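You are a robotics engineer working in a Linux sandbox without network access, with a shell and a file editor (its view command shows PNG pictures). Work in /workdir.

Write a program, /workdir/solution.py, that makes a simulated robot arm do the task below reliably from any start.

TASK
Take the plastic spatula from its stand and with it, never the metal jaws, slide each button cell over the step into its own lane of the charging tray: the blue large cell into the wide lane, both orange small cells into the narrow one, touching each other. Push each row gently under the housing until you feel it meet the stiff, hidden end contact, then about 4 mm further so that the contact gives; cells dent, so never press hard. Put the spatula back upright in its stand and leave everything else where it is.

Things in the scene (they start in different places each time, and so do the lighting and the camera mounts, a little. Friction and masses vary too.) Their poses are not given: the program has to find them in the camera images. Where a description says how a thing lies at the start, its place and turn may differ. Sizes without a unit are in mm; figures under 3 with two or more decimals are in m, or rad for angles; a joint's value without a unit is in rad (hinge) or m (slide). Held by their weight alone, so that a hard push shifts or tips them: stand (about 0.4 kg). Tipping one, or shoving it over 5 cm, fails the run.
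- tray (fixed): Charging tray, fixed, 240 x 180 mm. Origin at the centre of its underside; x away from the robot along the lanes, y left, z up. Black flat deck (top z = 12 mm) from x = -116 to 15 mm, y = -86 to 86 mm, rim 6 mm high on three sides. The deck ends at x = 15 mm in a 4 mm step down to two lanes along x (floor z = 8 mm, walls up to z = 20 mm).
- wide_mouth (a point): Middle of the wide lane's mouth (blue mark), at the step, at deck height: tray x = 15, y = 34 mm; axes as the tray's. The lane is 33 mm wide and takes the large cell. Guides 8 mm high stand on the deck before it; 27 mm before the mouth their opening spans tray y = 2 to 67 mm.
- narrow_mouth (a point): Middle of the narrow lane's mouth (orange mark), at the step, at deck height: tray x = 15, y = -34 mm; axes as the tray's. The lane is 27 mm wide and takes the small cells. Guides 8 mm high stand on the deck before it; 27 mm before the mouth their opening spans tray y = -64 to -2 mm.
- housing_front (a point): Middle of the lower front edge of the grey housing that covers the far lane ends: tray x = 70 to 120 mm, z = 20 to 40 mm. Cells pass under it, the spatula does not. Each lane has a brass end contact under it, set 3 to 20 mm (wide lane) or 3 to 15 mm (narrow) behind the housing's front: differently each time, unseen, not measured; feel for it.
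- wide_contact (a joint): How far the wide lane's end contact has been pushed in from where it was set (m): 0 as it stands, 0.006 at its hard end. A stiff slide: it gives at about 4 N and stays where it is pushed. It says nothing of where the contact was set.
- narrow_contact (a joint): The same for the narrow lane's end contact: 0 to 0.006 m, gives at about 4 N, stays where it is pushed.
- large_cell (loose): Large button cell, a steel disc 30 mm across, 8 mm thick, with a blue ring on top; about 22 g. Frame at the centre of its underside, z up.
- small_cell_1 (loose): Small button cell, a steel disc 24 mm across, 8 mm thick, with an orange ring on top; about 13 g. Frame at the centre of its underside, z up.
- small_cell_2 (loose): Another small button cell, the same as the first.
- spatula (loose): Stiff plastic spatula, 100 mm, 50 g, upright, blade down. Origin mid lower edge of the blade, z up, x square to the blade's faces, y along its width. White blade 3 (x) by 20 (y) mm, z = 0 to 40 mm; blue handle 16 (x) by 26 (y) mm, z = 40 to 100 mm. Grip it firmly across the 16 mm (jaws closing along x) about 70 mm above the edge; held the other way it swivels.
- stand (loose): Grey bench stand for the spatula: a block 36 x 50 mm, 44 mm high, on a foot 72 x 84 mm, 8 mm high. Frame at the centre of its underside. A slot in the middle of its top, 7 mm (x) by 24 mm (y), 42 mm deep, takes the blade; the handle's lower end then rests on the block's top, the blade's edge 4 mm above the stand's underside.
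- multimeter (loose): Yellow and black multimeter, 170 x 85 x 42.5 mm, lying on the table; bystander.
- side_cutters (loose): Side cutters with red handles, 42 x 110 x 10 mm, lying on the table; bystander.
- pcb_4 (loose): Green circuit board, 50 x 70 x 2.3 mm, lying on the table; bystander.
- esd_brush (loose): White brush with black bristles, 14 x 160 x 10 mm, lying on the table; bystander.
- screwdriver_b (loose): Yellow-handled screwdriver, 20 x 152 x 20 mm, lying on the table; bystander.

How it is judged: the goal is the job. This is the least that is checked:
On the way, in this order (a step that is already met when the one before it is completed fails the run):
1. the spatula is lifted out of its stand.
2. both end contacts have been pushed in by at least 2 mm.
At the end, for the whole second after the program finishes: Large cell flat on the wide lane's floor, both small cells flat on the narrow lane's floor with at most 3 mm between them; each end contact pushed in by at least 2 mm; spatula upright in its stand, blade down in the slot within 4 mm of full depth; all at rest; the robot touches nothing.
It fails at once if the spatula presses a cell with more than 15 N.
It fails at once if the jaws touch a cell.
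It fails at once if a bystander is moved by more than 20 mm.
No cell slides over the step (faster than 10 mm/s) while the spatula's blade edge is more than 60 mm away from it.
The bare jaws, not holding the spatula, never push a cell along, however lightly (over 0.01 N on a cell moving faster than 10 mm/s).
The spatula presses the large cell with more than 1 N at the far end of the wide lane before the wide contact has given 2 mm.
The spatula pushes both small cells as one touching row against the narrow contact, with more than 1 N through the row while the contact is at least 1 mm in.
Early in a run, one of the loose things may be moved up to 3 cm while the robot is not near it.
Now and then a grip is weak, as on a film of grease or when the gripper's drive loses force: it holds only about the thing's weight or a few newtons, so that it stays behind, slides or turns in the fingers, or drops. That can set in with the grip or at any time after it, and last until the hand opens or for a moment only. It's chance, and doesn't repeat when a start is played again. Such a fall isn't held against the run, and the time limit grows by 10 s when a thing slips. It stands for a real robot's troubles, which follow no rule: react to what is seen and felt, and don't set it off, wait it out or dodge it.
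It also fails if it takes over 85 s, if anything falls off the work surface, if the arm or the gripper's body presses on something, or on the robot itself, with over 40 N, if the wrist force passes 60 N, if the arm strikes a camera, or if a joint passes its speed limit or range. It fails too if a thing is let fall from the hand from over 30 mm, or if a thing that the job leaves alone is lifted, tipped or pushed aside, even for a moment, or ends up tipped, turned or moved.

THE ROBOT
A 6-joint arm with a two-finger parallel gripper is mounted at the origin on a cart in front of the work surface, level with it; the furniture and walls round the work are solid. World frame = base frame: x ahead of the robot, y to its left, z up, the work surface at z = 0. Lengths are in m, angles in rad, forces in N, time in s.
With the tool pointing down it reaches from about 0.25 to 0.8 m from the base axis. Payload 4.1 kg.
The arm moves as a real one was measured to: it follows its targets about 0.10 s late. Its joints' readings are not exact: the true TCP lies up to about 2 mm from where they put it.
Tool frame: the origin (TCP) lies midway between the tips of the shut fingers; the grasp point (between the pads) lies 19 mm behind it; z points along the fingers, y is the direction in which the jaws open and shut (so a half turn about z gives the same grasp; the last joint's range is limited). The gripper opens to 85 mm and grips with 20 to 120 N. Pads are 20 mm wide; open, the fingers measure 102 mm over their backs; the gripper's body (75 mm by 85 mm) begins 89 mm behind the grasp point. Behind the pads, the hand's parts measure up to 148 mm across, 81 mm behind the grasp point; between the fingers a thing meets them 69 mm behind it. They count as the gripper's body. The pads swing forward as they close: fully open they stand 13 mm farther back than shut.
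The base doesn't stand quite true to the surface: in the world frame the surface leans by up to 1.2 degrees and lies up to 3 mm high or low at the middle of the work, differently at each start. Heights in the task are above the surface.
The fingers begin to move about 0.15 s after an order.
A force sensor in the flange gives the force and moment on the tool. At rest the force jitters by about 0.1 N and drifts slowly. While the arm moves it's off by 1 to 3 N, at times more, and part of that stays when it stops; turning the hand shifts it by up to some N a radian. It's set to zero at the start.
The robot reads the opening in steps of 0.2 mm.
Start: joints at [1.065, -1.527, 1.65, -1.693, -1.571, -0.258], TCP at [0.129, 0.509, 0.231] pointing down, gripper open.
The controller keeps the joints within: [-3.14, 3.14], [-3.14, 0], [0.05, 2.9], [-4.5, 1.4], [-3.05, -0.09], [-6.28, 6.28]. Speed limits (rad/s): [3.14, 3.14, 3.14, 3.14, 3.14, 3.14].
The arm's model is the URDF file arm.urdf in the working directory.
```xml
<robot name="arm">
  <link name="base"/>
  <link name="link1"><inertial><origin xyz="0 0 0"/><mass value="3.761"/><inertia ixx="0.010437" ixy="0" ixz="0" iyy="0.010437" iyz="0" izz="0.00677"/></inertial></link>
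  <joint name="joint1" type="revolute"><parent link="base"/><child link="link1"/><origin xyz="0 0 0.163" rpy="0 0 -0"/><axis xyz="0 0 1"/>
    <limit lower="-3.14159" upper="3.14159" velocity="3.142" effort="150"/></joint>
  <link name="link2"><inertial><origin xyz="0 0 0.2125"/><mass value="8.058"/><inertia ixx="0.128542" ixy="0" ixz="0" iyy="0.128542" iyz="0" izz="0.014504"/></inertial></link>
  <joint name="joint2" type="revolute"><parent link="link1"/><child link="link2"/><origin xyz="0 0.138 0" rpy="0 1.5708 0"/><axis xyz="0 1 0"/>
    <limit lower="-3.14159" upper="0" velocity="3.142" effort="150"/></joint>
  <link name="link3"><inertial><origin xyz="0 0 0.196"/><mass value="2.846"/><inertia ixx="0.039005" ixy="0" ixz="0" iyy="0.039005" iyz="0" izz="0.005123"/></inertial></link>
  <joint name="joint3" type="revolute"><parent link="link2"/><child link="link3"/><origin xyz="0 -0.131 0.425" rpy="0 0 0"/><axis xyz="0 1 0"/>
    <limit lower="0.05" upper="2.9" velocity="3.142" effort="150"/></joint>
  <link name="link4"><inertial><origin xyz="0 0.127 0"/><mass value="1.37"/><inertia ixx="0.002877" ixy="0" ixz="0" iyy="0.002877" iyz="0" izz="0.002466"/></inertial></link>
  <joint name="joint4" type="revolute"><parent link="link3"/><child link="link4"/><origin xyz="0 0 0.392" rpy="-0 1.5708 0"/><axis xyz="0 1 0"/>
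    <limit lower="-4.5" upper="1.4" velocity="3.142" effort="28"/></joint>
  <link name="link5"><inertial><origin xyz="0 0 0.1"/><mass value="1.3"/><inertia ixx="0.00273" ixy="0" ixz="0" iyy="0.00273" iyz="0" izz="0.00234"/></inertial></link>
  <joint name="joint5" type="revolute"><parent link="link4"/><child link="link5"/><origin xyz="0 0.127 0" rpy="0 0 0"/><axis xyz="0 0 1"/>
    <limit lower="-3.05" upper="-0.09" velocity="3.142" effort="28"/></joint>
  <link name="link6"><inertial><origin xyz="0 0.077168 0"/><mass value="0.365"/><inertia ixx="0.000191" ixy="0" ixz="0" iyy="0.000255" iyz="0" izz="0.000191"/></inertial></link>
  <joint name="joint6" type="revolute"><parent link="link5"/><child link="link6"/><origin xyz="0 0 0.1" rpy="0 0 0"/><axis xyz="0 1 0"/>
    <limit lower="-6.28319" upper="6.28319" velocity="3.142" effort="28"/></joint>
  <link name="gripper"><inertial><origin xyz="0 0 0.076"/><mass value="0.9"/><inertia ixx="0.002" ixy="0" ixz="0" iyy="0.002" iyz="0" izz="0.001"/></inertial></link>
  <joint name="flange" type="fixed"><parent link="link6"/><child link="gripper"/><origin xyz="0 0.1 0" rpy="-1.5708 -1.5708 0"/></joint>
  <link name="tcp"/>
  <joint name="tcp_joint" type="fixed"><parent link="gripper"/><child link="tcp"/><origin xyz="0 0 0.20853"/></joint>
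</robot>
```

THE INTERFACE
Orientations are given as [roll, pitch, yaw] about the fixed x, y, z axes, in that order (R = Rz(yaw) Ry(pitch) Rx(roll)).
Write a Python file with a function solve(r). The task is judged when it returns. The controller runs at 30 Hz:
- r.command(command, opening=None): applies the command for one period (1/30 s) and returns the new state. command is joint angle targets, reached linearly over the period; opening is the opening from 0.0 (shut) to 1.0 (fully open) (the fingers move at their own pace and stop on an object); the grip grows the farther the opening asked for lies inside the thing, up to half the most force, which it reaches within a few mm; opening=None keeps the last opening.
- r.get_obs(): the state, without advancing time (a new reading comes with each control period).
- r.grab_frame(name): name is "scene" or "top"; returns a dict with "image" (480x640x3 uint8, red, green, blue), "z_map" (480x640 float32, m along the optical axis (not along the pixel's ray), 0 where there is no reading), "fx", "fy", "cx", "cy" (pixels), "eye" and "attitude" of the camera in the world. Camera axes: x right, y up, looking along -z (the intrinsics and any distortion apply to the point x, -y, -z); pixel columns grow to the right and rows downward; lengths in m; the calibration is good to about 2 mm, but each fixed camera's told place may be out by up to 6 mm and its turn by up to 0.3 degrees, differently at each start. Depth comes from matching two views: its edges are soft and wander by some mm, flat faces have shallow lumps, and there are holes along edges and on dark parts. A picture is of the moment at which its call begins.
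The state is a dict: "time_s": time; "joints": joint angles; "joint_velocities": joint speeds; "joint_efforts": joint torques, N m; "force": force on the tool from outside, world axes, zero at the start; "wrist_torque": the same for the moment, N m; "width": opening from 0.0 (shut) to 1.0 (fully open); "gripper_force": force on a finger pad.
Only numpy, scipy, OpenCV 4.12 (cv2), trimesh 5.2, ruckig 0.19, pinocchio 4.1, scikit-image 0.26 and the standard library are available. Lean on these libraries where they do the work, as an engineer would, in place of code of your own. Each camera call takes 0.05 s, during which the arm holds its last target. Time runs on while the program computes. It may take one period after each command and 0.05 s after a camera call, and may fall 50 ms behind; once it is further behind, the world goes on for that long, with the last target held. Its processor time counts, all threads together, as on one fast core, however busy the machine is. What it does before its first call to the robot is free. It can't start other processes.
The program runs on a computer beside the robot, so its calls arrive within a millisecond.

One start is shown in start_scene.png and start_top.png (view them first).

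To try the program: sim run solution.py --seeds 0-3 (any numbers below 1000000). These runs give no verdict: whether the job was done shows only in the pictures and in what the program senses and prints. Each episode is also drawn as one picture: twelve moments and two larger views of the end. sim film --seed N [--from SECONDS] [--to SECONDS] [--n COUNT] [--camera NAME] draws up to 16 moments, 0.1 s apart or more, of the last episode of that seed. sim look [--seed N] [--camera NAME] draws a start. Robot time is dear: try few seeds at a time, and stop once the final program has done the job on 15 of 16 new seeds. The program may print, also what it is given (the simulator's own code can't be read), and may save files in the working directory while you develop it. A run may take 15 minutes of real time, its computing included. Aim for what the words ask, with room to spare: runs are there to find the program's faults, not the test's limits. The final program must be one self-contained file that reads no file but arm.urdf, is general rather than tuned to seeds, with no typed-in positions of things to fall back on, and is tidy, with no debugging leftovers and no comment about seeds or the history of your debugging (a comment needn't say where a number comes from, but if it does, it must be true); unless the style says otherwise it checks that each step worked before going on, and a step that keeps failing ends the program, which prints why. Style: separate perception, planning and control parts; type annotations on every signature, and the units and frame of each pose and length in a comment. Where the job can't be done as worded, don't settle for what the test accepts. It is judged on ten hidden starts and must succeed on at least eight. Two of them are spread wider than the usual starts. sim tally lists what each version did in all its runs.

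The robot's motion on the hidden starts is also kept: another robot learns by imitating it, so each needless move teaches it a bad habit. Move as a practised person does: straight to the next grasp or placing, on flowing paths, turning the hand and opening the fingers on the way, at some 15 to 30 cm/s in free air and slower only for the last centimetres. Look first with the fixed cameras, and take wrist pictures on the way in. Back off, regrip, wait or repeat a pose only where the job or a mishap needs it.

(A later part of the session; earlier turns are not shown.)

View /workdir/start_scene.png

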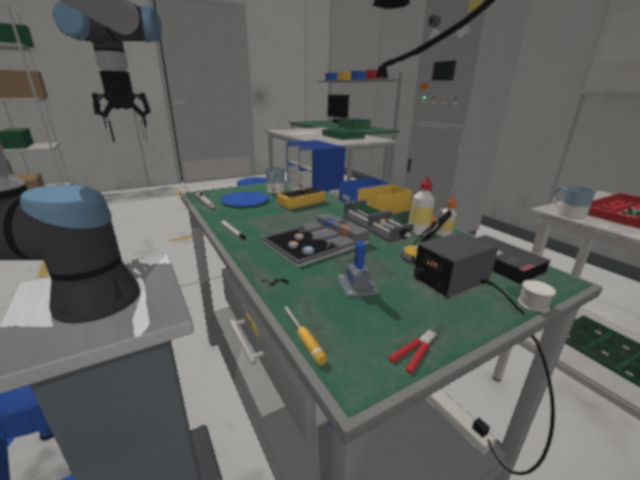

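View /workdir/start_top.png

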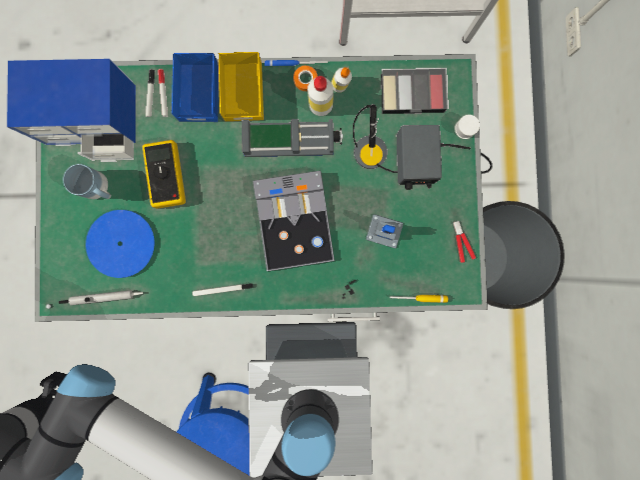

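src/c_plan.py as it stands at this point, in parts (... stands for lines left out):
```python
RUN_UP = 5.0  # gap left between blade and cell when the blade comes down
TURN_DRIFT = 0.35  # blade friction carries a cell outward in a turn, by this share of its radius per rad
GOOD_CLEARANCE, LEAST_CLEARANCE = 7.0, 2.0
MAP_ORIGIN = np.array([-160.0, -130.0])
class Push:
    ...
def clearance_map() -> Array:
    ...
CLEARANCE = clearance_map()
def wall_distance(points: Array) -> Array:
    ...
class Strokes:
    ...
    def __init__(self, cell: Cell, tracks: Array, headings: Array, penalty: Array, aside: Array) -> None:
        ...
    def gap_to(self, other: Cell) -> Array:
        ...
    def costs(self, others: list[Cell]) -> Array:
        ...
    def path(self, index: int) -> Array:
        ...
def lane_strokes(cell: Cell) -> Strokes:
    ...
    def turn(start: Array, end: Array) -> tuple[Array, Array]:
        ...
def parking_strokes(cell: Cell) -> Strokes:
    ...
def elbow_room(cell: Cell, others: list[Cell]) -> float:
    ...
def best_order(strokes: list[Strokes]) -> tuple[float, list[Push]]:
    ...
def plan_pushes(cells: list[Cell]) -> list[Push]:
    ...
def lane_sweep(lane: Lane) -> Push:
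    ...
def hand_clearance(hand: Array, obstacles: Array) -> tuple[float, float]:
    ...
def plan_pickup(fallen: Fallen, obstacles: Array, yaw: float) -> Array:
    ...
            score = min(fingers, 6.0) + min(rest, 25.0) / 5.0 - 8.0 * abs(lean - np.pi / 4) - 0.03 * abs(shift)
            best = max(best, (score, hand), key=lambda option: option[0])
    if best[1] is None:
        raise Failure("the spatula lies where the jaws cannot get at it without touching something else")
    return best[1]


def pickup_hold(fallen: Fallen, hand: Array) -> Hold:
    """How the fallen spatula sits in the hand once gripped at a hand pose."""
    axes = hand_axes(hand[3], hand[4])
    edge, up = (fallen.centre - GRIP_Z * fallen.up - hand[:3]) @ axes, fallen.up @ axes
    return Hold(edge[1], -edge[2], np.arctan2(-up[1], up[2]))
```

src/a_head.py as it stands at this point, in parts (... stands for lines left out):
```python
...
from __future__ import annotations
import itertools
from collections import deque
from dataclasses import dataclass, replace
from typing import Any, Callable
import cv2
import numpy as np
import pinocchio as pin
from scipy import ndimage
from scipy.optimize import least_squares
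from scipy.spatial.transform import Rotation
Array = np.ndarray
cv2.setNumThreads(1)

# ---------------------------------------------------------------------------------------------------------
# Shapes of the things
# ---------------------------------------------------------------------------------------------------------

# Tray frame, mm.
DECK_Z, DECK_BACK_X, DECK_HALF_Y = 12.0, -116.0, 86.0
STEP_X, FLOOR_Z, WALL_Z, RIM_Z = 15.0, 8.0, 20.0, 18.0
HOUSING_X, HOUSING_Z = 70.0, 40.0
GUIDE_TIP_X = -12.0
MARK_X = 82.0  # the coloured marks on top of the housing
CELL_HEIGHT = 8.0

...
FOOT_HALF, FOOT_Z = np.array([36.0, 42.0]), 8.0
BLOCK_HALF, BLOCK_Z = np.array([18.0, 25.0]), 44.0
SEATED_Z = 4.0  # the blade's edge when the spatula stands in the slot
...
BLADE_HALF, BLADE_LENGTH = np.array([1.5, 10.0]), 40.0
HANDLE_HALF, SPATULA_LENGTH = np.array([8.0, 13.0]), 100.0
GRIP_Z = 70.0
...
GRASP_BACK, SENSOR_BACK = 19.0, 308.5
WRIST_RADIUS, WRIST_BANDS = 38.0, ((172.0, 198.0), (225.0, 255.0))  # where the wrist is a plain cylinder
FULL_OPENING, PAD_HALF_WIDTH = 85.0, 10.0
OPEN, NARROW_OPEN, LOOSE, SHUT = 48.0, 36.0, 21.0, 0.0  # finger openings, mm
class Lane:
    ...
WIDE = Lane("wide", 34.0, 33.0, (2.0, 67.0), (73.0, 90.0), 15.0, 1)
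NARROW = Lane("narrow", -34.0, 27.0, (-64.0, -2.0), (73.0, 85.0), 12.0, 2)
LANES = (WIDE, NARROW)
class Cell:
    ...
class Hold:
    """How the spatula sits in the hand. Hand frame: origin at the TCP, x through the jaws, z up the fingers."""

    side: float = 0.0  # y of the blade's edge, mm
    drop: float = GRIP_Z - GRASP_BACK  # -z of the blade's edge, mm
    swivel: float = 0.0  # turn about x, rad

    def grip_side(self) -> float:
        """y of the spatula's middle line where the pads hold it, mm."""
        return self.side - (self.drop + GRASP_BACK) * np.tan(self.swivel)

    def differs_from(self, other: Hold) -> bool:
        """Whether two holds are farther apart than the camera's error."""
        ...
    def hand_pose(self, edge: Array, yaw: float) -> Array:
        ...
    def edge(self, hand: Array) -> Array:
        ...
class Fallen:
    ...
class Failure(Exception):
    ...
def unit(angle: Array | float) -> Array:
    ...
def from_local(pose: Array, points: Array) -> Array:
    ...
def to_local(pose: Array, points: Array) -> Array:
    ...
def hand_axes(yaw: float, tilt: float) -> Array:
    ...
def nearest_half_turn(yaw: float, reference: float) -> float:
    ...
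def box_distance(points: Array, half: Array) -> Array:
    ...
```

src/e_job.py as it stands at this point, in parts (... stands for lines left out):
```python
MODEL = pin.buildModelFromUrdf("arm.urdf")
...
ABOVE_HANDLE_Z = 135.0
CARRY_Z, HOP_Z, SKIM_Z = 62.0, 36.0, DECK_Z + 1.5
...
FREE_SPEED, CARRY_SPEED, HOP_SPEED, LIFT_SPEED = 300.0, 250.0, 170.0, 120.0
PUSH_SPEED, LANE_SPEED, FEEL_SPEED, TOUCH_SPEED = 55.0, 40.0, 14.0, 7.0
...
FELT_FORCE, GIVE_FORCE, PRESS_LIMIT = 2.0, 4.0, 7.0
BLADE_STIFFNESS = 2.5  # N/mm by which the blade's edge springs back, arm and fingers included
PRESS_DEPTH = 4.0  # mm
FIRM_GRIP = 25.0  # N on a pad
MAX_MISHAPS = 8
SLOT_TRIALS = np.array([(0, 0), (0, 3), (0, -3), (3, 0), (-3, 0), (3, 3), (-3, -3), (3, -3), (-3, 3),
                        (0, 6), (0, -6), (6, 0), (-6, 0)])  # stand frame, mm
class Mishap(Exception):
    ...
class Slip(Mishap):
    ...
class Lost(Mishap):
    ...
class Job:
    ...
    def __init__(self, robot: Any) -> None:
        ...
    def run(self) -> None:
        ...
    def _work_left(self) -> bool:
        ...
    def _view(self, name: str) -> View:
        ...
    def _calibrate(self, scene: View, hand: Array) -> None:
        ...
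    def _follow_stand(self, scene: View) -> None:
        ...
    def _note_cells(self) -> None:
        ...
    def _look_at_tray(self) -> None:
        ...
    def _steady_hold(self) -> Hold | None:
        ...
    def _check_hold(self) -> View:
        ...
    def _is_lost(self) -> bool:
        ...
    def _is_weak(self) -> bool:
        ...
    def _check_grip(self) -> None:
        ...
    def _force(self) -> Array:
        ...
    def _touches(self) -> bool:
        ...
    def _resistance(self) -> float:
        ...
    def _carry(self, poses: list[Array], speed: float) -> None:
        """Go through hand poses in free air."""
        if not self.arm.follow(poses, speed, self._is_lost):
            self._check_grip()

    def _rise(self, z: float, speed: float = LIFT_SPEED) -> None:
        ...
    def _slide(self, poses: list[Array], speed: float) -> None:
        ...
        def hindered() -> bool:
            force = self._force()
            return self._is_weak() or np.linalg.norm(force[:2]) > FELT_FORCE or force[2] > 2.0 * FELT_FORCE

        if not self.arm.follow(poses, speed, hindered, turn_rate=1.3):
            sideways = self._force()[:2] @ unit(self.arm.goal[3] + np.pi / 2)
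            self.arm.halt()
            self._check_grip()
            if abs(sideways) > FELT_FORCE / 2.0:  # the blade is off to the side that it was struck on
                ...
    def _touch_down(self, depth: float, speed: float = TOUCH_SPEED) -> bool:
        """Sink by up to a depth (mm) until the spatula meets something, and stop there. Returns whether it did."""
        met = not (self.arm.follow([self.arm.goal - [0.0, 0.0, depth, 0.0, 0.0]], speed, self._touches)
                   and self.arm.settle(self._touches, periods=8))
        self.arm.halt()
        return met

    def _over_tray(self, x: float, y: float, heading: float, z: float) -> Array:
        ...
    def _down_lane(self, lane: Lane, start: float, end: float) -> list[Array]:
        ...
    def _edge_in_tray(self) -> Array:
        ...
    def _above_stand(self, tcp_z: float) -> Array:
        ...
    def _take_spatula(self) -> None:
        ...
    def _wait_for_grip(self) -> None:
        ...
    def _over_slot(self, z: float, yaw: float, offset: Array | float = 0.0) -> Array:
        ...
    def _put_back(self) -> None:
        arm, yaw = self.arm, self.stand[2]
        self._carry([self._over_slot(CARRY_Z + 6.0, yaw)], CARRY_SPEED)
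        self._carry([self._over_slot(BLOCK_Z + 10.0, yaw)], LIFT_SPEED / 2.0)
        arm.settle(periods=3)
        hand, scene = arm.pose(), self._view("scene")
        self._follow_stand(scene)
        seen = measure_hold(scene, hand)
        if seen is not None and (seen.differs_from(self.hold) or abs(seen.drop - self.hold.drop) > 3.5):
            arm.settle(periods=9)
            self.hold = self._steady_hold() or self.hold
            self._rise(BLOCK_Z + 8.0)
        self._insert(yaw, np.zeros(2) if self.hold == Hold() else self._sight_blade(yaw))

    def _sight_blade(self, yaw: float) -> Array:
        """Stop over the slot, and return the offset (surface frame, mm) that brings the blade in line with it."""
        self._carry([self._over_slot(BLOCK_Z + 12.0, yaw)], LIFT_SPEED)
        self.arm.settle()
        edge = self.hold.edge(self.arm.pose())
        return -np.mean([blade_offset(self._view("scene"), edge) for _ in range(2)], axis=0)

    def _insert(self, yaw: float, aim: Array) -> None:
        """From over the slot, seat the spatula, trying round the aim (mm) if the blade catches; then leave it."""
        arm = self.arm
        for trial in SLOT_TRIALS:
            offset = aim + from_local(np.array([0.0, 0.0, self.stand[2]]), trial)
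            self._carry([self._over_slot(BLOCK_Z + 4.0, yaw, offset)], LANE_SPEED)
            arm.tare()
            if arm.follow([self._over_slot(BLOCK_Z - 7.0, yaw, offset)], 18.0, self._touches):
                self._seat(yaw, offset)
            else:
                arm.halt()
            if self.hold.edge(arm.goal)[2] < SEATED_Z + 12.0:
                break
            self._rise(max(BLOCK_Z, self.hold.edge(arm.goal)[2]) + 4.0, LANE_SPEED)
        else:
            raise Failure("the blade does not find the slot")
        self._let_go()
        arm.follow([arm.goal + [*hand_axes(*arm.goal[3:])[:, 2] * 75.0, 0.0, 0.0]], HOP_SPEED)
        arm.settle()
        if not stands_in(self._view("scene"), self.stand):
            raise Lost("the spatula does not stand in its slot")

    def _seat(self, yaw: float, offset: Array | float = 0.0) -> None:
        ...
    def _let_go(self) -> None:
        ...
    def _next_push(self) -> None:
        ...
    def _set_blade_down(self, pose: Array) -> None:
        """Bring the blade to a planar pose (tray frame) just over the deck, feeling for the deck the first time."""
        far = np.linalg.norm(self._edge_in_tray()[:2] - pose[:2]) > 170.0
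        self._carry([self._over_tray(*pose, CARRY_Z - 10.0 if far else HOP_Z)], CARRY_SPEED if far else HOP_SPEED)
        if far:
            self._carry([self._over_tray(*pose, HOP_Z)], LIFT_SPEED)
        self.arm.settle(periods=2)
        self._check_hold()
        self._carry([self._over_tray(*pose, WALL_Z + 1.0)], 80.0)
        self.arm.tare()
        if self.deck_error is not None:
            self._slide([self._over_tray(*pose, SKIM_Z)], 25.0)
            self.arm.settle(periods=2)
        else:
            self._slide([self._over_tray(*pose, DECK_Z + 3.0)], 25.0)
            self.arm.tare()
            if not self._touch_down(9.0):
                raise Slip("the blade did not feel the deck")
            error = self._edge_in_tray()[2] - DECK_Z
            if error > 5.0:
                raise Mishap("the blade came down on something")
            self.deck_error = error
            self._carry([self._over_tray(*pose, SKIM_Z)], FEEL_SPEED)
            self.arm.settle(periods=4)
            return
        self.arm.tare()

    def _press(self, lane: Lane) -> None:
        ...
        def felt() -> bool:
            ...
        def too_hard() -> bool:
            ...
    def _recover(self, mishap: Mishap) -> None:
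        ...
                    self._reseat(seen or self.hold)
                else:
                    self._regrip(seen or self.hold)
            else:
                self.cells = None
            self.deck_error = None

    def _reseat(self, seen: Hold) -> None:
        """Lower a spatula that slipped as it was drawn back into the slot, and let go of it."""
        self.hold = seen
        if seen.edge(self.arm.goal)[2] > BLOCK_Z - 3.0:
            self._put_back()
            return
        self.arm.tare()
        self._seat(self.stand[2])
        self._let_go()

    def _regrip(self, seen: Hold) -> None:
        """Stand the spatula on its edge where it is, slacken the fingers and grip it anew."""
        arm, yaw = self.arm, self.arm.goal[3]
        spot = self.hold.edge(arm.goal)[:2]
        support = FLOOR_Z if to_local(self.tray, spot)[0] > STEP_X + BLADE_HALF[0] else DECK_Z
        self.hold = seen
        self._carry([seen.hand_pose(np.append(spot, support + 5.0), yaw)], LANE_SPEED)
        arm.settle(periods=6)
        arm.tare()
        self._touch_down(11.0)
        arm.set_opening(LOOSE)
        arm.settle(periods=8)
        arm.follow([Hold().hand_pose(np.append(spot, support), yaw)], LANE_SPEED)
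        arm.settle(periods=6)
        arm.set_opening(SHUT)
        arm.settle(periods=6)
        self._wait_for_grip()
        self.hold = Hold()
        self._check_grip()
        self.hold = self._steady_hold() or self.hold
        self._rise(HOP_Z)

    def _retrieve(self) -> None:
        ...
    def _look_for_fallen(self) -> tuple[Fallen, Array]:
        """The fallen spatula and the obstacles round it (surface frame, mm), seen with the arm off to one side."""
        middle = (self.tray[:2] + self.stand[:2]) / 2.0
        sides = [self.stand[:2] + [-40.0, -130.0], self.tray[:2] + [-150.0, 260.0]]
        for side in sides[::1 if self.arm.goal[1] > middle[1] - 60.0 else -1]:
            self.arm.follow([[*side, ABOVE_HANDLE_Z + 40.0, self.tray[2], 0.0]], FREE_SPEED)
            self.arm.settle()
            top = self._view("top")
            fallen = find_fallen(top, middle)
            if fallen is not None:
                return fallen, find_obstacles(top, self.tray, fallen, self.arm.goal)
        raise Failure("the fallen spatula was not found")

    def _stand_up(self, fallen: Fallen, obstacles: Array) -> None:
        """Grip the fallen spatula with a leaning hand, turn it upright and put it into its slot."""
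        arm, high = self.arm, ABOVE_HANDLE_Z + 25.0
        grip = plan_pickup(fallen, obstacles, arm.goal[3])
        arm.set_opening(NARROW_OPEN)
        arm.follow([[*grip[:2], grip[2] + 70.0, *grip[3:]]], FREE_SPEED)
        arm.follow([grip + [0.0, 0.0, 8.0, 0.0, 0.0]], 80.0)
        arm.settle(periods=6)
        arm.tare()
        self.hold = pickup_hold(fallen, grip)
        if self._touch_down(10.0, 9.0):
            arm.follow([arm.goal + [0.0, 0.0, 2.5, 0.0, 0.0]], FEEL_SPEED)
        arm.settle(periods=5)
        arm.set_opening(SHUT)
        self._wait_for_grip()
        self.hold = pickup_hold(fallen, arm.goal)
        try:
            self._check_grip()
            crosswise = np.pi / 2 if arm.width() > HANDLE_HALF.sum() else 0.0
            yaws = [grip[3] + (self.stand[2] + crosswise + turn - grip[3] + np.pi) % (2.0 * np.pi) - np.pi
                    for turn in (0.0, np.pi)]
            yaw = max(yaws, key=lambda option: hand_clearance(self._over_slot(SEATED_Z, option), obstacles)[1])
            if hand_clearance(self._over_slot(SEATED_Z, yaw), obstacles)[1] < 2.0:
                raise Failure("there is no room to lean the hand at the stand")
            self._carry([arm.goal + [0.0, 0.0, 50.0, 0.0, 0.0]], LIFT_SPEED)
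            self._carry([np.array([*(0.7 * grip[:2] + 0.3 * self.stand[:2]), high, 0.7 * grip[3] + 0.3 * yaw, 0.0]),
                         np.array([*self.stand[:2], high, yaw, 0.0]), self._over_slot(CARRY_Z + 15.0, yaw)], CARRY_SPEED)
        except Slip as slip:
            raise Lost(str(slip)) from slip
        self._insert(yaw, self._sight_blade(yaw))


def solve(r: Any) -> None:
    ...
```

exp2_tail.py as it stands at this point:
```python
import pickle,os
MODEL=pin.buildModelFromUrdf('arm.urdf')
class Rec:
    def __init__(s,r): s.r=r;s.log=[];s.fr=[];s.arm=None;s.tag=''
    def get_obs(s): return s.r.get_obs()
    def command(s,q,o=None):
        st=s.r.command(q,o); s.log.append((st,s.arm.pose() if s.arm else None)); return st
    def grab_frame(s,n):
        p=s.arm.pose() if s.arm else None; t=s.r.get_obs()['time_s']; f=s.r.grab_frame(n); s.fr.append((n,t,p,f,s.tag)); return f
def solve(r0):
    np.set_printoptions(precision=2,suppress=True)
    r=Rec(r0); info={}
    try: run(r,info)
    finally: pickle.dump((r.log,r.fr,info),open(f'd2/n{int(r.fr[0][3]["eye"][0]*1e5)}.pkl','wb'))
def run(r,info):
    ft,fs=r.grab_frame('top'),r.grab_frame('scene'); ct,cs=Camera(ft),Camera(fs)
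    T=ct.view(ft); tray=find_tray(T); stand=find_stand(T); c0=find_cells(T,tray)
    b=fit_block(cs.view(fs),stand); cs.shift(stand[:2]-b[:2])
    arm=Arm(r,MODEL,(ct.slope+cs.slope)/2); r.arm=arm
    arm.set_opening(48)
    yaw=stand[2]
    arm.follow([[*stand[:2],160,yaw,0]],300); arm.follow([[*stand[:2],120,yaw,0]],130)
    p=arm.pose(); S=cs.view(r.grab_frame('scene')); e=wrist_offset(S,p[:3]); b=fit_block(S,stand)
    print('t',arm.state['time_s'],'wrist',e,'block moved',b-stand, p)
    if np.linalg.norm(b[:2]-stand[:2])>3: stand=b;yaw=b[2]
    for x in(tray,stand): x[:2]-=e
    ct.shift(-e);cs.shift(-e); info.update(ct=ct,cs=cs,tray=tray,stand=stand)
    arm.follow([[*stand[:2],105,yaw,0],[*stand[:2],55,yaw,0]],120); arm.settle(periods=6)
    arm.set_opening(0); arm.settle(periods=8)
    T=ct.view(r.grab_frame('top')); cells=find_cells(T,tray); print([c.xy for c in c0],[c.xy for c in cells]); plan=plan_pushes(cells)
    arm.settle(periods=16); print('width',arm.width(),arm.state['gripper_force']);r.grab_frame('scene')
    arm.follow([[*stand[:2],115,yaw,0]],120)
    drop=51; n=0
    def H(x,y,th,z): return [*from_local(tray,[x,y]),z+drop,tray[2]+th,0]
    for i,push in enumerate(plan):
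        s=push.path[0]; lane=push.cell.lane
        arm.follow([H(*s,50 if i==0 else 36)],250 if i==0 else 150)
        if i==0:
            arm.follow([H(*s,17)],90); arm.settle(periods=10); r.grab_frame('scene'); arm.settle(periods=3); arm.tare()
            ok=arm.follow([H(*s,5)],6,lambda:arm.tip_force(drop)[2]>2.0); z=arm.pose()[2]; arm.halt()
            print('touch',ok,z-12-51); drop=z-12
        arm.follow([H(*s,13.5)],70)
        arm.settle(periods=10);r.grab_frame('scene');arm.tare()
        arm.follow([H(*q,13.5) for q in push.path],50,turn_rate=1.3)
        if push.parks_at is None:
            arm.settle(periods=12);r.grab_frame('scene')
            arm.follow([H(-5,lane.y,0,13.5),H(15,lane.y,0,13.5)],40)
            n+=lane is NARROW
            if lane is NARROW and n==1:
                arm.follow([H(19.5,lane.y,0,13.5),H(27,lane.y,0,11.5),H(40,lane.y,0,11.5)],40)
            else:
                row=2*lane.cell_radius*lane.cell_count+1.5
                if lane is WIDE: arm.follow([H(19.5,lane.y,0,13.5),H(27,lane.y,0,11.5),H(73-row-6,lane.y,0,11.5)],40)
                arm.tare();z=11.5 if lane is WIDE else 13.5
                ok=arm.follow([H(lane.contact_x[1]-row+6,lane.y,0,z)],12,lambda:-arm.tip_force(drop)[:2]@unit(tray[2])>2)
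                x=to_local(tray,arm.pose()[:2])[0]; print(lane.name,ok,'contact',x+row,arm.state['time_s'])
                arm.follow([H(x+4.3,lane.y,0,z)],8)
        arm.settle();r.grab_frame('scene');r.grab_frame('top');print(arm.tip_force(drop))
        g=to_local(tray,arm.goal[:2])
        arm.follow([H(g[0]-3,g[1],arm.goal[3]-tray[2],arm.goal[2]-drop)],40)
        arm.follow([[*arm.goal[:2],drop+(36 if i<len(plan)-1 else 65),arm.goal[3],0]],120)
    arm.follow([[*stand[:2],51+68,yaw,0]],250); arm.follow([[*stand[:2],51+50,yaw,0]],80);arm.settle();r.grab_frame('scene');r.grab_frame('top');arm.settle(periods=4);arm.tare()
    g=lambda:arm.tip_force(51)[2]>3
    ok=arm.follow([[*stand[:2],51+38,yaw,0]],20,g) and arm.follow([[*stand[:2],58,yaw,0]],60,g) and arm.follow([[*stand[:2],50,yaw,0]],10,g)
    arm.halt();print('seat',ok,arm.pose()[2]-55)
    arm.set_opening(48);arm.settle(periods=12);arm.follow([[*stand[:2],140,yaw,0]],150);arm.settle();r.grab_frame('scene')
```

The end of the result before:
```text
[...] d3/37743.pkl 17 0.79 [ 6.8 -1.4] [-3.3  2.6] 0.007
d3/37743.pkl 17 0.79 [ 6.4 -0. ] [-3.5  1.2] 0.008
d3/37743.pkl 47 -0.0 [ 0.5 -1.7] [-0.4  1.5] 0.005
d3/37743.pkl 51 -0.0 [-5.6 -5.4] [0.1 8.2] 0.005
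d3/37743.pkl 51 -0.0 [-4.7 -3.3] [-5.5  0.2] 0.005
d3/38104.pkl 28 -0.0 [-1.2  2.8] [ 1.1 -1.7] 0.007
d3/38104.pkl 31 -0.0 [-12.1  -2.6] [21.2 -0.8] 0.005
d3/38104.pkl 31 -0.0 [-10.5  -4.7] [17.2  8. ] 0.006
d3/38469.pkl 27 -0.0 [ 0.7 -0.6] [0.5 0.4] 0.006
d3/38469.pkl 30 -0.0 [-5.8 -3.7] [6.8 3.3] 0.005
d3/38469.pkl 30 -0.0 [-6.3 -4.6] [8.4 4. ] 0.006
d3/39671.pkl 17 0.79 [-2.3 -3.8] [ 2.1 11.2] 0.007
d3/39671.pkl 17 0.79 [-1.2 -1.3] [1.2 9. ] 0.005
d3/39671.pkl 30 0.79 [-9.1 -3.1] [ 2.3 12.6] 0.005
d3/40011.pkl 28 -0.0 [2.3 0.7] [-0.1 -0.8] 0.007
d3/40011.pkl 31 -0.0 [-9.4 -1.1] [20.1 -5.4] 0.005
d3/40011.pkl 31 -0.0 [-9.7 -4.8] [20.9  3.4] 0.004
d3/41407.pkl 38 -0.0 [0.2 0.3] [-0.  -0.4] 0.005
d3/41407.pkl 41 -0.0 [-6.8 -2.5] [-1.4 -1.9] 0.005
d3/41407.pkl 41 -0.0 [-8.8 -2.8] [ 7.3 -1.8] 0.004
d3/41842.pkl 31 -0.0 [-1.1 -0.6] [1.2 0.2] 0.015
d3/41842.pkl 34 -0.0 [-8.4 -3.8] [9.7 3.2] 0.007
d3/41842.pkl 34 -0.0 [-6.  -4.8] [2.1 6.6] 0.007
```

```bash
cd /workdir; python - <<'E'
p='src/c_plan.py';s=open(p).read()
a=s.index("def pickup_hold")
s=s[:a]+'''def resting_place(spot: Array, cells: list[Cell], stand: Array) -> tuple[Array, float]:
    """The place nearest a spot where the spatula can stand on its edge, and its height: on open deck or table."""
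    places = spot + np.mgrid[-60:61:4, -60:61:4].reshape(2, -1).T
    on_deck = (wall_distance(places) > BLADE_HALF[1] + 3.0) & (places[:, 0] < STEP_X - BLADE_HALF[1])
    for cell in cells:
        on_deck &= np.linalg.norm(places - cell.xy, axis=1) > cell.lane.cell_radius + BLADE_HALF[1] + 3.0
    on_table = (box_distance(places, TRAY_HALF) > 16.0) & (np.linalg.norm(places - stand, axis=1) > 70.0)
    best = np.where(on_deck | on_table, np.linalg.norm(places - spot, axis=1), np.inf).argmin()
    return places[best], DECK_Z if on_deck[best] else 0.0

'''
open(p,'w').write(s)
p='src/a_head.py';s=open(p).read()
s=s.replace("DECK_Z, DECK_BACK_X","TRAY_HALF = np.array([120.0, 90.0])\nDECK_Z, DECK_BACK_X",1)
s=s.replace('''    def grip_side(self)''','''    @staticmethod
    def of(edge: Array, up: Array, hand: Array) -> Hold:
        """The hold at a hand pose of a spatula with its edge at a point (mm) and its z along up (surface frame)."""
        axes = hand_axes(hand[3], hand[4])
        edge, up = (edge - hand[:3]) @ axes, up @ axes
        return Hold(edge[1], -edge[2], np.arctan2(-up[1], up[2]))

    def grip_side(self)''')
open(p,'w').write(s)
p='src/e_job.py';s=open(p).read()
a=s.index("    def _sight_blade");b=s.index("    def _insert")
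s=s[:a]+'''    def _line_up(self, yaw: float) -> Array:
        """Stop over the slot and measure the hold afresh. Returns the aim (surface frame, mm) across the jaws."""
        self._carry([self._over_slot(BLOCK_Z + 12.0, yaw)], LIFT_SPEED)
        self.arm.settle()
        hand = self.arm.pose()
        edge = self.hold.edge(hand)
        offset, lean = fit_upright([self._view("scene") for _ in range(3)], edge, self.stand[2])
        self.hold = Hold.of(edge + [*offset, 0.0], np.append(lean, 1.0), hand)
        return -(offset @ unit(yaw)) * unit(yaw)

'''+s[b:]
s=s.replace("_sight_blade","_line_up")
s=s.replace("pickup_hold(fallen, grip)","Hold.of(edge, fallen.up, grip)").replace("pickup_hold(fallen, arm.goal)","Hold.of(edge, fallen.up, arm.goal)")
s=s.replace("        arm, high = self.arm, ABOVE_HANDLE_Z + 25.0\n","        arm, high, edge = self.arm, ABOVE_HANDLE_Z + 25.0, fallen.centre - GRIP_Z * fallen.up\n")
s=s.replace('''        if not self.arm.follow(poses, speed, self._is_lost):
            self._check_grip()''','''        if not self.arm.follow(poses, speed, self._is_weak):
            self._check_grip()''')
s=s.replace("if self.hold.edge(arm.goal)[2] < SEATED_Z + 12.0:\n","if self.hold.edge(arm.goal)[2] < SEATED_Z + 18.0:  # from here it drops home by itself\n")
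s=s.replace('''        arm.halt()
        arm.settle(periods=5)
        if isinstance''','''        arm.settle(periods=10)
        if isinstance''')
a=s.index("    def _reseat");b=s.index("        arm.set_opening(LOOSE)")
s=s[:a]+'''    def _reseat(self, seen: Hold) -> None:
        """Put a spatula that slipped at the stand back into the slot, and let go of it."""
        self.hold, yaw = seen, self.stand[2]
        height = seen.edge(self.arm.goal)[2]
        if height > BLOCK_Z - 3.0:
            self._insert(yaw, self._line_up(yaw))
            return
        if height > SEATED_Z + 8.0:
            self._seat(yaw)
        self._let_go()

    def _regrip(self, seen: Hold) -> None:
        """Stand the spatula on its edge, where it is if it is already down; slacken the fingers and grip it anew."""
        arm, yaw = self.arm, self.arm.goal[3]
        spot = to_local(self.tray, self.hold.edge(arm.goal)[:2])
        self.hold, height = seen, seen.edge(arm.goal)[2]
        if height < WALL_Z + 4.0 and box_distance(spot, TRAY_HALF) < 0.0:
            support = FLOOR_Z if spot[0] > STEP_X + BLADE_HALF[0] else DECK_Z
        else:
            spot, support = resting_place(spot, self.cells or [], to_local(self.tray, self.stand[:2]))
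        spot = from_local(self.tray, spot)
        arm.follow([seen.hand_pose(np.append(spot, height), yaw)], LIFT_SPEED)
        arm.tare()
        if arm.follow([seen.hand_pose(np.append(spot, min(height, support + 6.0)), yaw)], 35.0, self._touches):
            self._touch_down(min(height - support, 6.0) + 5.0)
        else:
            arm.halt()
'''+s[b:]
s=s.replace('''        sides = [self.stand[:2] + [-40.0, -130.0], self.tray[:2] + [-150.0, 260.0]]''','''        sides = [np.maximum(self.stand[:2] + [-40.0, -130.0], -380.0), self.tray[:2] + [-150.0, 260.0]]''')
s=s.replace('''        self._carry([self._over_tray(*pose, WALL_Z + 1.0)], 80.0)
        self.arm.tare()
''','''        self.arm.tare()
        self._slide([self._over_tray(*pose, WALL_Z + 1.0)], 65.0)
        self.arm.tare()
''')
open(p,'w').write(s)
E
sed -n '/^class Job/,$p' src/e_job.py
```

```text
class Job:
    """The steps of the task, each with its check, and what to do when a check fails."""

    def __init__(self, robot: Any) -> None:
        self._robot = robot
        frames = {name: robot.grab_frame(name) for name in ("top", "scene")}
        self._cameras = {name: Camera(frame) for name, frame in frames.items()}
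        top, scene = (self._cameras[name].view(frame) for name, frame in frames.items())
        self.tray, self.stand = find_tray(top), find_stand(top)  # planar poses, surface frame
        block = fit_block(scene, self.stand)
        if block is None:
            raise Failure("the scene camera does not see the stand")
        self._cameras["scene"].shift(self.stand[:2] - block[:2])
        self.arm = Arm(robot, MODEL, np.mean([camera.slope for camera in self._cameras.values()], axis=0))
        self.stand[2] = nearest_half_turn(self.stand[2], self.tray[2])
        self.hold: Hold | None = None  # None while the hand is empty
        self.cells: list[Cell] | None = None  # those on the deck; None while they need a look
        self.plan: list[Push] = []
        self.deck_error: float | None = None  # mm by which the deck was felt higher than it was seen
        self.pressed: set[Lane] = set()
        self._tried: set[Lane] = set()  # lanes whose contact has met the blade before
        self._calibrated = False

    def run(self) -> None:
        mishap: Mishap | None = None
        for _ in range(MAX_MISHAPS):
            try:
                if mishap is not None:
                    self._recover(mishap)
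                if self._work_left():
                    if self.hold is None:
                        self._take_spatula()
                    while self._work_left():
                        self._next_push()
                if self.hold is not None:
                    self._put_back()
                if self.cells:
                    raise Mishap("a cell is still on the deck")
                return
            except Mishap as error:
                print(f"{self.arm.state['time_s']:.1f} s: {error}")
                mishap = error
        raise Failure(f"too many mishaps, the last one: {mishap}")

    def _work_left(self) -> bool:
        return len(self.pressed) < len(LANES) or bool(self.cells)

    # Looking and feeling

    def _view(self, name: str) -> View:
        return self._cameras[name].view(self._robot.grab_frame(name))

    def _calibrate(self, scene: View, hand: Array) -> None:
        """Shift the cameras, and what they have seen, so that they agree with the arm on where the wrist is."""
        offset = wrist_offset(scene, hand[:3])
        if offset is None:
            raise Mishap("the wrist was not seen")
        for camera in self._cameras.values():
            camera.shift(-offset)
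        self.tray[:2] -= offset
        self.stand[:2] -= offset
        self._calibrated = True

    def _follow_stand(self, scene: View) -> None:
        """Take note if the stand has been moved."""
        block = fit_block(scene, self.stand)
        if block is not None and (np.linalg.norm(block[:2] - self.stand[:2]) > 2.0
                                  or abs(block[2] - self.stand[2]) > 0.12):
            self.stand = block

    def _note_cells(self) -> None:
        self.cells, self.plan = find_cells(self._view("top"), self.tray), []

    def _look_at_tray(self) -> None:
        """Move out of the top camera's way and find the cells afresh."""
        self._rise(CARRY_Z)
        aside = np.array([self.tray[0] - 50.0, self.tray[1] - 200.0, CARRY_Z + 10.0])
        self._carry([self.hold.hand_pose(aside, self.tray[2])], CARRY_SPEED)
        self.arm.settle(periods=9)
        self._note_cells()

    def _steady_hold(self) -> Hold | None:
        """The hold as several pictures of the resting hand show it, a slight swivel counted as none."""
        seen = [measure_hold(self._view("scene"), self.arm.pose()) for _ in range(3)]
        values = [(hold.side, hold.drop, hold.swivel) for hold in seen if hold is not None]
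        if not values:
            return None
        hold = Hold(*np.mean(values, axis=0))
        return hold if abs(hold.swivel) > 0.1 else Hold(hold.grip_side(), hold.drop, 0.0)

    def _check_hold(self) -> View:
        """Make sure that the spatula still sits firmly where it did. Returns the picture taken for that."""
        self._check_grip()
        hand, scene = self.arm.pose(), self._view("scene")
        seen = measure_hold(scene, hand)
        if seen is not None and seen.differs_from(self.hold):
            self.arm.settle()
            seen = self._steady_hold()
            if seen is None or seen.differs_from(self.hold):
                raise Slip("the spatula has moved in the fingers")
        return scene

    def _is_lost(self) -> bool:
        return self.arm.width() < HANDLE_HALF[0]

    def _is_weak(self) -> bool:
        return self.arm.state["gripper_force"] < FIRM_GRIP

    def _check_grip(self) -> None:
        if self._is_lost():
            raise Lost("the spatula has left the fingers")
        if self._is_weak():
            raise Slip("the grip has gone weak")

    def _force(self) -> Array:
        """Force on the blade (surface frame, N) since the last tare."""
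        return self.arm.tip_force(self.hold.drop)

    def _touches(self) -> bool:
        return self._force()[2] > FELT_FORCE + 0.5

    def _resistance(self) -> float:
        """Force (N) against the blade along the lanes."""
        return float(-self._force()[:2] @ unit(self.tray[2]))

    # Moves with the spatula

    def _carry(self, poses: list[Array], speed: float) -> None:
        """Go through hand poses in free air."""
        if not self.arm.follow(poses, speed, self._is_weak):
            self._check_grip()

    def _rise(self, z: float, speed: float = LIFT_SPEED) -> None:
        """Go straight up until the blade's edge is at a height (mm), unless it is already higher."""
        lift = max(z - self.hold.edge(self.arm.goal)[2], 0.0)
        self._carry([self.arm.goal + [0.0, 0.0, lift, 0.0, 0.0]], speed)

    def _slide(self, poses: list[Array], speed: float) -> None:
        """Go through hand poses close over the tray, where nothing but a loose cell should be met."""
        def hindered() -> bool:
            force = self._force()
            return self._is_weak() or np.linalg.norm(force[:2]) > FELT_FORCE or force[2] > 2.0 * FELT_FORCE

        if not self.arm.follow(poses, speed, hindered, turn_rate=1.3):
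            sideways = self._force()[:2] @ unit(self.arm.goal[3] + np.pi / 2)
            self.arm.halt()
            self._check_grip()
            if abs(sideways) > FELT_FORCE / 2.0:  # the blade is off to the side that it was struck on
                self.hold = replace(self.hold, side=self.hold.side - np.sign(sideways) * 1.5)
            raise Mishap("the blade met something on its way")

    def _touch_down(self, depth: float, speed: float = TOUCH_SPEED) -> bool:
        """Sink by up to a depth (mm) until the spatula meets something, and stop there. Returns whether it did."""
        met = not (self.arm.follow([self.arm.goal - [0.0, 0.0, depth, 0.0, 0.0]], speed, self._touches)
                   and self.arm.settle(self._touches, periods=8))
        self.arm.halt()
        return met

    def _over_tray(self, x: float, y: float, heading: float, z: float) -> Array:
        """The hand pose that puts the blade's edge at a planar pose and height in the tray frame (mm, rad)."""
        edge = from_local(self.tray, [x, y, z + (self.deck_error or 0.0)])
        return self.hold.hand_pose(edge, self.tray[2] + heading)

    def _down_lane(self, lane: Lane, start: float, end: float) -> list[Array]:
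        """Hand poses along a lane between two tray x (mm): over the deck, and lower once past the step."""
        ramp = [STEP_X + 1.0, STEP_X + 8.0]
        stations = [x for x in ramp if start < x < end] + [end]
        return [self._over_tray(x, lane.y, 0.0, np.interp(x, ramp, [SKIM_Z, FLOOR_Z + 3.5])) for x in stations]

    def _edge_in_tray(self) -> Array:
        """Where the joints put the blade's edge: tray frame, mm."""
        return to_local(self.tray, self.hold.edge(self.arm.pose()))

    # The spatula and its stand

    def _above_stand(self, tcp_z: float) -> Array:
        """The upright hand pose over the stand with the TCP at a height (mm)."""
        return np.array([*self.stand[:2], tcp_z, self.stand[2], 0.0])

    def _take_spatula(self) -> None:
        arm, grip_z = self.arm, SEATED_Z + Hold().drop
        arm.set_opening(OPEN)
        if np.linalg.norm(arm.goal[:2] - self.stand[:2]) > 12.0 or arm.goal[2] > SPATULA_LENGTH:
            arm.follow([self._above_stand(ABOVE_HANDLE_Z + 25.0)], FREE_SPEED)
            arm.follow([self._above_stand(ABOVE_HANDLE_Z - 12.0)], LIFT_SPEED)
            hand, scene = arm.pose(), self._view("scene")
            self._follow_stand(scene)
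            if not self._calibrated:
                self._calibrate(scene, hand)
            arm.follow([self._above_stand(ABOVE_HANDLE_Z - 18.0)], LIFT_SPEED)
        arm.follow([self._above_stand(grip_z)], LIFT_SPEED)
        arm.settle(periods=6)
        arm.set_opening(SHUT)
        arm.settle(periods=4)
        self._note_cells()
        if len(self.cells) < sum(lane.cell_count for lane in LANES) and not deck_shows(
                self._view("scene"), self.tray, self.cells):
            self.cells = None
        self._wait_for_grip()
        self.hold, self.deck_error = Hold(), None
        self._check_grip()
        self._rise(CARRY_Z)
        arm.settle(periods=3)
        self._check_hold()

    def _wait_for_grip(self) -> None:
        self.arm.settle(lambda: not self._is_weak(), periods=20)
        self.arm.settle(periods=2)

    def _over_slot(self, z: float, yaw: float, offset: Array | float = 0.0) -> Array:
        """The hand pose at a yaw that holds the blade's edge at a height over the slot, give or take an offset (mm)."""
        return self.hold.hand_pose(np.append(self.stand[:2] + offset, z), yaw)

    def _put_back(self) -> None:
        arm, yaw = self.arm, self.stand[2]
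        self._carry([self._over_slot(CARRY_Z + 6.0, yaw)], CARRY_SPEED)
        self._carry([self._over_slot(BLOCK_Z + 10.0, yaw)], LIFT_SPEED / 2.0)
        arm.settle(periods=3)
        hand, scene = arm.pose(), self._view("scene")
        self._follow_stand(scene)
        seen = measure_hold(scene, hand)
        if seen is not None and (seen.differs_from(self.hold) or abs(seen.drop - self.hold.drop) > 3.5):
            arm.settle(periods=9)
            self.hold = self._steady_hold() or self.hold
            self._rise(BLOCK_Z + 8.0)
        self._insert(yaw, np.zeros(2) if self.hold == Hold() else self._line_up(yaw))

    def _line_up(self, yaw: float) -> Array:
        """Stop over the slot and measure the hold afresh. Returns the aim (surface frame, mm) across the jaws."""
        self._carry([self._over_slot(BLOCK_Z + 12.0, yaw)], LIFT_SPEED)
        self.arm.settle()
        hand = self.arm.pose()
        edge = self.hold.edge(hand)
        offset, lean = fit_upright([self._view("scene") for _ in range(3)], edge, self.stand[2])
        self.hold = Hold.of(edge + [*offset, 0.0], np.append(lean, 1.0), hand)
        return -(offset @ unit(yaw)) * unit(yaw)

    def _insert(self, yaw: float, aim: Array) -> None:
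        """From over the slot, seat the spatula, trying round the aim (mm) if the blade catches; then leave it."""
        arm = self.arm
        for trial in SLOT_TRIALS:
            offset = aim + from_local(np.array([0.0, 0.0, self.stand[2]]), trial)
            self._carry([self._over_slot(BLOCK_Z + 4.0, yaw, offset)], LANE_SPEED)
            arm.tare()
            if arm.follow([self._over_slot(BLOCK_Z - 7.0, yaw, offset)], 18.0, self._touches):
                self._seat(yaw, offset)
            else:
                arm.halt()
            if self.hold.edge(arm.goal)[2] < SEATED_Z + 18.0:  # from here it drops home by itself
                break
            self._rise(max(BLOCK_Z, self.hold.edge(arm.goal)[2]) + 4.0, LANE_SPEED)
        else:
            raise Failure("the blade does not find the slot")
        self._let_go()
        arm.follow([arm.goal + [*hand_axes(*arm.goal[3:])[:, 2] * 75.0, 0.0, 0.0]], HOP_SPEED)
        arm.settle()
        if not stands_in(self._view("scene"), self.stand):
            raise Lost("the spatula does not stand in its slot")

    def _seat(self, yaw: float, offset: Array | float = 0.0) -> None:
        """Lower the blade down the slot until the handle is felt to rest on the block."""
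        if self.arm.follow([self._over_slot(SEATED_Z + 5.0, yaw, offset)], 50.0, self._touches):
            self._touch_down(11.0, 9.0)
        else:
            self.arm.halt()

    def _let_go(self) -> None:
        """Open the fingers, and use the wait for a look at the deck."""
        free = self.arm.width() + 8.0
        self.arm.set_opening(OPEN)
        self.arm.settle(periods=2)
        self._note_cells()
        self.arm.settle(lambda: self.arm.width() > free, periods=15)
        self.hold = None

    # The cells

    def _next_push(self) -> None:
        if self.cells is None:
            self._look_at_tray()
        if not self.plan:
            self.plan = (plan_pushes(self.cells) if self.cells
                         else [lane_sweep(lane) for lane in LANES if lane not in self.pressed])
        push, lane = self.plan[0], self.plan[0].cell.lane
        turn = nearest_half_turn(push.path[-1, 2], 0.0) - push.path[-1, 2]  # either face of the blade will do
        path = push.path + [0.0, 0.0, turn]
        self._set_blade_down(path[0])

        left = [cell for cell in self.cells if cell is not push.cell]
        plan, self.cells = self.plan[1:], None
        self._slide([self._over_tray(*pose, SKIM_Z) for pose in path], PUSH_SPEED)
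        presses = push.parked is None and all(cell.lane is not lane for cell in left)
        if push.parked is None:
            self._slide([self._over_tray(max(path[-1, 0], -3.0), lane.y, 0.0, SKIM_Z)], PUSH_SPEED)
            if presses:
                self._press(lane)
            else:  # far enough to leave room for the next cell, well short of the contact
                self._slide(self._down_lane(lane, 0.0, STEP_X + 2.0 * lane.cell_radius + 2.0), LANE_SPEED)
        else:
            left.append(push.parked)
        self.arm.settle(periods=4)

        back = 3.0 * unit(self.tray[2] + push.path[-1, 2])
        self._carry([self.arm.goal - [*back, 0.0, 0.0, 0.0]], LANE_SPEED)
        last = presses and not left and self.pressed | {lane} == set(LANES)
        self._rise(CARRY_Z if last else HOP_Z)
        self.arm.settle(periods=3)
        scene = self._check_hold()
        if presses:
            self.pressed.add(lane)
        if push.parked is not None or deck_shows(scene, self.tray, left):
            self.cells, self.plan = left, plan

    def _set_blade_down(self, pose: Array) -> None:
        """Bring the blade to a planar pose (tray frame) just over the deck, feeling for the deck the first time."""
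        far = np.linalg.norm(self._edge_in_tray()[:2] - pose[:2]) > 170.0
        self._carry([self._over_tray(*pose, CARRY_Z - 10.0 if far else HOP_Z)], CARRY_SPEED if far else HOP_SPEED)
        if far:
            self._carry([self._over_tray(*pose, HOP_Z)], LIFT_SPEED)
        self.arm.settle(periods=2)
        self._check_hold()
        self.arm.tare()
        self._slide([self._over_tray(*pose, WALL_Z + 1.0)], 65.0)
        self.arm.tare()
        if self.deck_error is not None:
            self._slide([self._over_tray(*pose, SKIM_Z)], 25.0)
            self.arm.settle(periods=2)
        else:
            self._slide([self._over_tray(*pose, DECK_Z + 3.0)], 25.0)
            self.arm.tare()
            if not self._touch_down(9.0):
                raise Slip("the blade did not feel the deck")
            error = self._edge_in_tray()[2] - DECK_Z
            if error > 5.0:
                raise Mishap("the blade came down on something")
            self.deck_error = error
            self._carry([self._over_tray(*pose, SKIM_Z)], FEEL_SPEED)
            self.arm.settle(periods=4)
            return
        self.arm.tare()

    def _press(self, lane: Lane) -> None:
        """Push the lane's row on until it meets the end contact, and then PRESS_DEPTH farther."""
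        def felt() -> bool:
            return self._is_weak() or self._resistance() > FELT_FORCE

        def too_hard() -> bool:
            return self._is_weak() or self._resistance() > PRESS_LIMIT

        row = 2.0 * lane.cell_radius * lane.cell_count + BLADE_HALF[0]
        nearest, farthest = (x - row for x in lane.contact_x)  # tray x of the blade when the row touches, mm
        self._slide(self._down_lane(lane, 0.0, nearest - 5.0), LANE_SPEED)
        self.arm.tare()
        if (self.arm.follow(self._down_lane(lane, nearest - 5.0, farthest + 8.0), FEEL_SPEED, felt)
                and self.arm.settle(felt)):
            raise Mishap(f"the {lane.name} lane's contact was not felt")
        met = self._edge_in_tray()[0] - self._resistance() / BLADE_STIFFNESS
        end = min(met + GIVE_FORCE / BLADE_STIFFNESS + PRESS_DEPTH, HOUSING_X - 3.0)
        if self._is_weak() or met < nearest - 4.0:
            self.arm.halt()
            self._check_grip()
            raise Mishap(f"the row stuck in the {lane.name} lane")
        first_time = lane not in self._tried
        self._tried.add(lane)
        if not (self.arm.follow(self._down_lane(lane, end, end), FEEL_SPEED * 0.7, too_hard)
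                and self.arm.settle(too_hard, periods=6)):
            self.arm.halt()
            self._check_grip()
            if first_time and self._edge_in_tray()[0] < end - 1.5:  # later it may be at its hard end
                raise Mishap(f"the {lane.name} lane's contact did not give")
        if self._resistance() < FELT_FORCE:
            raise Mishap(f"the {lane.name} lane's contact was not held")

    # Recovery

    def _recover(self, mishap: Mishap) -> None:
        """Get back to a known state: the spatula firmly in the hand and clear of things, or in its stand."""
        arm = self.arm
        arm.settle(periods=10)
        if isinstance(mishap, Lost) or (self.hold is not None and self._is_lost()):
            self._retrieve()
        elif self.hold is not None:
            at_stand = np.linalg.norm(arm.goal[:2] - self.stand[:2]) < 40.0
            if not at_stand and self._edge_in_tray()[2] < WALL_Z:
                arm.follow([arm.goal - [*2.5 * unit(arm.goal[3]), 0.0, 0.0, 0.0]], LANE_SPEED)
                arm.settle(periods=9)
            seen = self._steady_hold()
            if isinstance(mishap, Slip) or (seen is not None and seen.differs_from(self.hold)):
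                if at_stand:
                    self._reseat(seen or self.hold)
                else:
                    self._regrip(seen or self.hold)
            else:
                self.cells = None
            self.deck_error = None

    def _reseat(self, seen: Hold) -> None:
        """Put a spatula that slipped at the stand back into the slot, and let go of it."""
        self.hold, yaw = seen, self.stand[2]
        height = seen.edge(self.arm.goal)[2]
        if height > BLOCK_Z - 3.0:
            self._insert(yaw, self._line_up(yaw))
            return
        if height > SEATED_Z + 8.0:
            self._seat(yaw)
        self._let_go()

    def _regrip(self, seen: Hold) -> None:
        """Stand the spatula on its edge, where it is if it is already down; slacken the fingers and grip it anew."""
        arm, yaw = self.arm, self.arm.goal[3]
        spot = to_local(self.tray, self.hold.edge(arm.goal)[:2])
        self.hold, height = seen, seen.edge(arm.goal)[2]
        if height < WALL_Z + 4.0 and box_distance(spot, TRAY_HALF) < 0.0:
            support = FLOOR_Z if spot[0] > STEP_X + BLADE_HALF[0] else DECK_Z
        else:
            spot, support = resting_place(spot, self.cells or [], to_local(self.tray, self.stand[:2]))
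        spot = from_local(self.tray, spot)
        arm.follow([seen.hand_pose(np.append(spot, height), yaw)], LIFT_SPEED)
        arm.tare()
        if arm.follow([seen.hand_pose(np.append(spot, min(height, support + 6.0)), yaw)], 35.0, self._touches):
            self._touch_down(min(height - support, 6.0) + 5.0)
        else:
            arm.halt()
        arm.set_opening(LOOSE)
        arm.settle(periods=8)
        arm.follow([Hold().hand_pose(np.append(spot, support), yaw)], LANE_SPEED)
        arm.settle(periods=6)
        arm.set_opening(SHUT)
        arm.settle(periods=6)
        self._wait_for_grip()
        self.hold = Hold()
        self._check_grip()
        self.hold = self._steady_hold() or self.hold
        self._rise(HOP_Z)

    def _retrieve(self) -> None:
        """Find the spatula after losing it, and have it stand in its slot."""
        arm, self.hold, self.cells = self.arm, None, None
        arm.set_opening(OPEN)
        arm.follow([[*arm.goal[:2], max(arm.goal[2], ABOVE_HANDLE_Z), arm.goal[3], 0.0]], LIFT_SPEED)
        arm.settle()
        scene = self._view("scene")
        self._follow_stand(scene)
        if not stands_in(scene, self.stand):
            self._stand_up(*self._look_for_fallen())

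    def _look_for_fallen(self) -> tuple[Fallen, Array]:
        """The fallen spatula and the obstacles round it (surface frame, mm), seen with the arm off to one side."""
        middle = (self.tray[:2] + self.stand[:2]) / 2.0
        sides = [np.maximum(self.stand[:2] + [-40.0, -130.0], -380.0), self.tray[:2] + [-150.0, 260.0]]
        for side in sides[::1 if self.arm.goal[1] > middle[1] - 60.0 else -1]:
            self.arm.follow([[*side, ABOVE_HANDLE_Z + 40.0, self.tray[2], 0.0]], FREE_SPEED)
            self.arm.settle()
            top = self._view("top")
            fallen = find_fallen(top, middle)
            if fallen is not None:
                return fallen, find_obstacles(top, self.tray, fallen, self.arm.goal)
        raise Failure("the fallen spatula was not found")

    def _stand_up(self, fallen: Fallen, obstacles: Array) -> None:
        """Grip the fallen spatula with a leaning hand, turn it upright and put it into its slot."""
        arm, high, edge = self.arm, ABOVE_HANDLE_Z + 25.0, fallen.centre - GRIP_Z * fallen.up
        grip = plan_pickup(fallen, obstacles, arm.goal[3])
        arm.set_opening(NARROW_OPEN)
        arm.follow([[*grip[:2], grip[2] + 70.0, *grip[3:]]], FREE_SPEED)
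        arm.follow([grip + [0.0, 0.0, 8.0, 0.0, 0.0]], 80.0)
        arm.settle(periods=6)
        arm.tare()
        self.hold = Hold.of(edge, fallen.up, grip)
        if self._touch_down(10.0, 9.0):
            arm.follow([arm.goal + [0.0, 0.0, 2.5, 0.0, 0.0]], FEEL_SPEED)
        arm.settle(periods=5)
        arm.set_opening(SHUT)
        self._wait_for_grip()
        self.hold = Hold.of(edge, fallen.up, arm.goal)
        try:
            self._check_grip()
            crosswise = np.pi / 2 if arm.width() > HANDLE_HALF.sum() else 0.0
            yaws = [grip[3] + (self.stand[2] + crosswise + turn - grip[3] + np.pi) % (2.0 * np.pi) - np.pi
                    for turn in (0.0, np.pi)]
            yaw = max(yaws, key=lambda option: hand_clearance(self._over_slot(SEATED_Z, option), obstacles)[1])
            if hand_clearance(self._over_slot(SEATED_Z, yaw), obstacles)[1] < 2.0:
                raise Failure("there is no room to lean the hand at the stand")
            self._carry([arm.goal + [0.0, 0.0, 50.0, 0.0, 0.0]], LIFT_SPEED)
            self._carry([np.array([*(0.7 * grip[:2] + 0.3 * self.stand[:2]), high, 0.7 * grip[3] + 0.3 * yaw, 0.0]),
                         np.array([*self.stand[:2], high, yaw, 0.0]), self._over_slot(CARRY_Z + 15.0, yaw)], CARRY_SPEED)
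        except Slip as slip:
            raise Lost(str(slip)) from slip
        self._insert(yaw, self._line_up(yaw))


def solve(r: Any) -> None:
    try:
        Job(r).run()
    except Failure as failure:
        print(f"Stopped: {failure}.")
```

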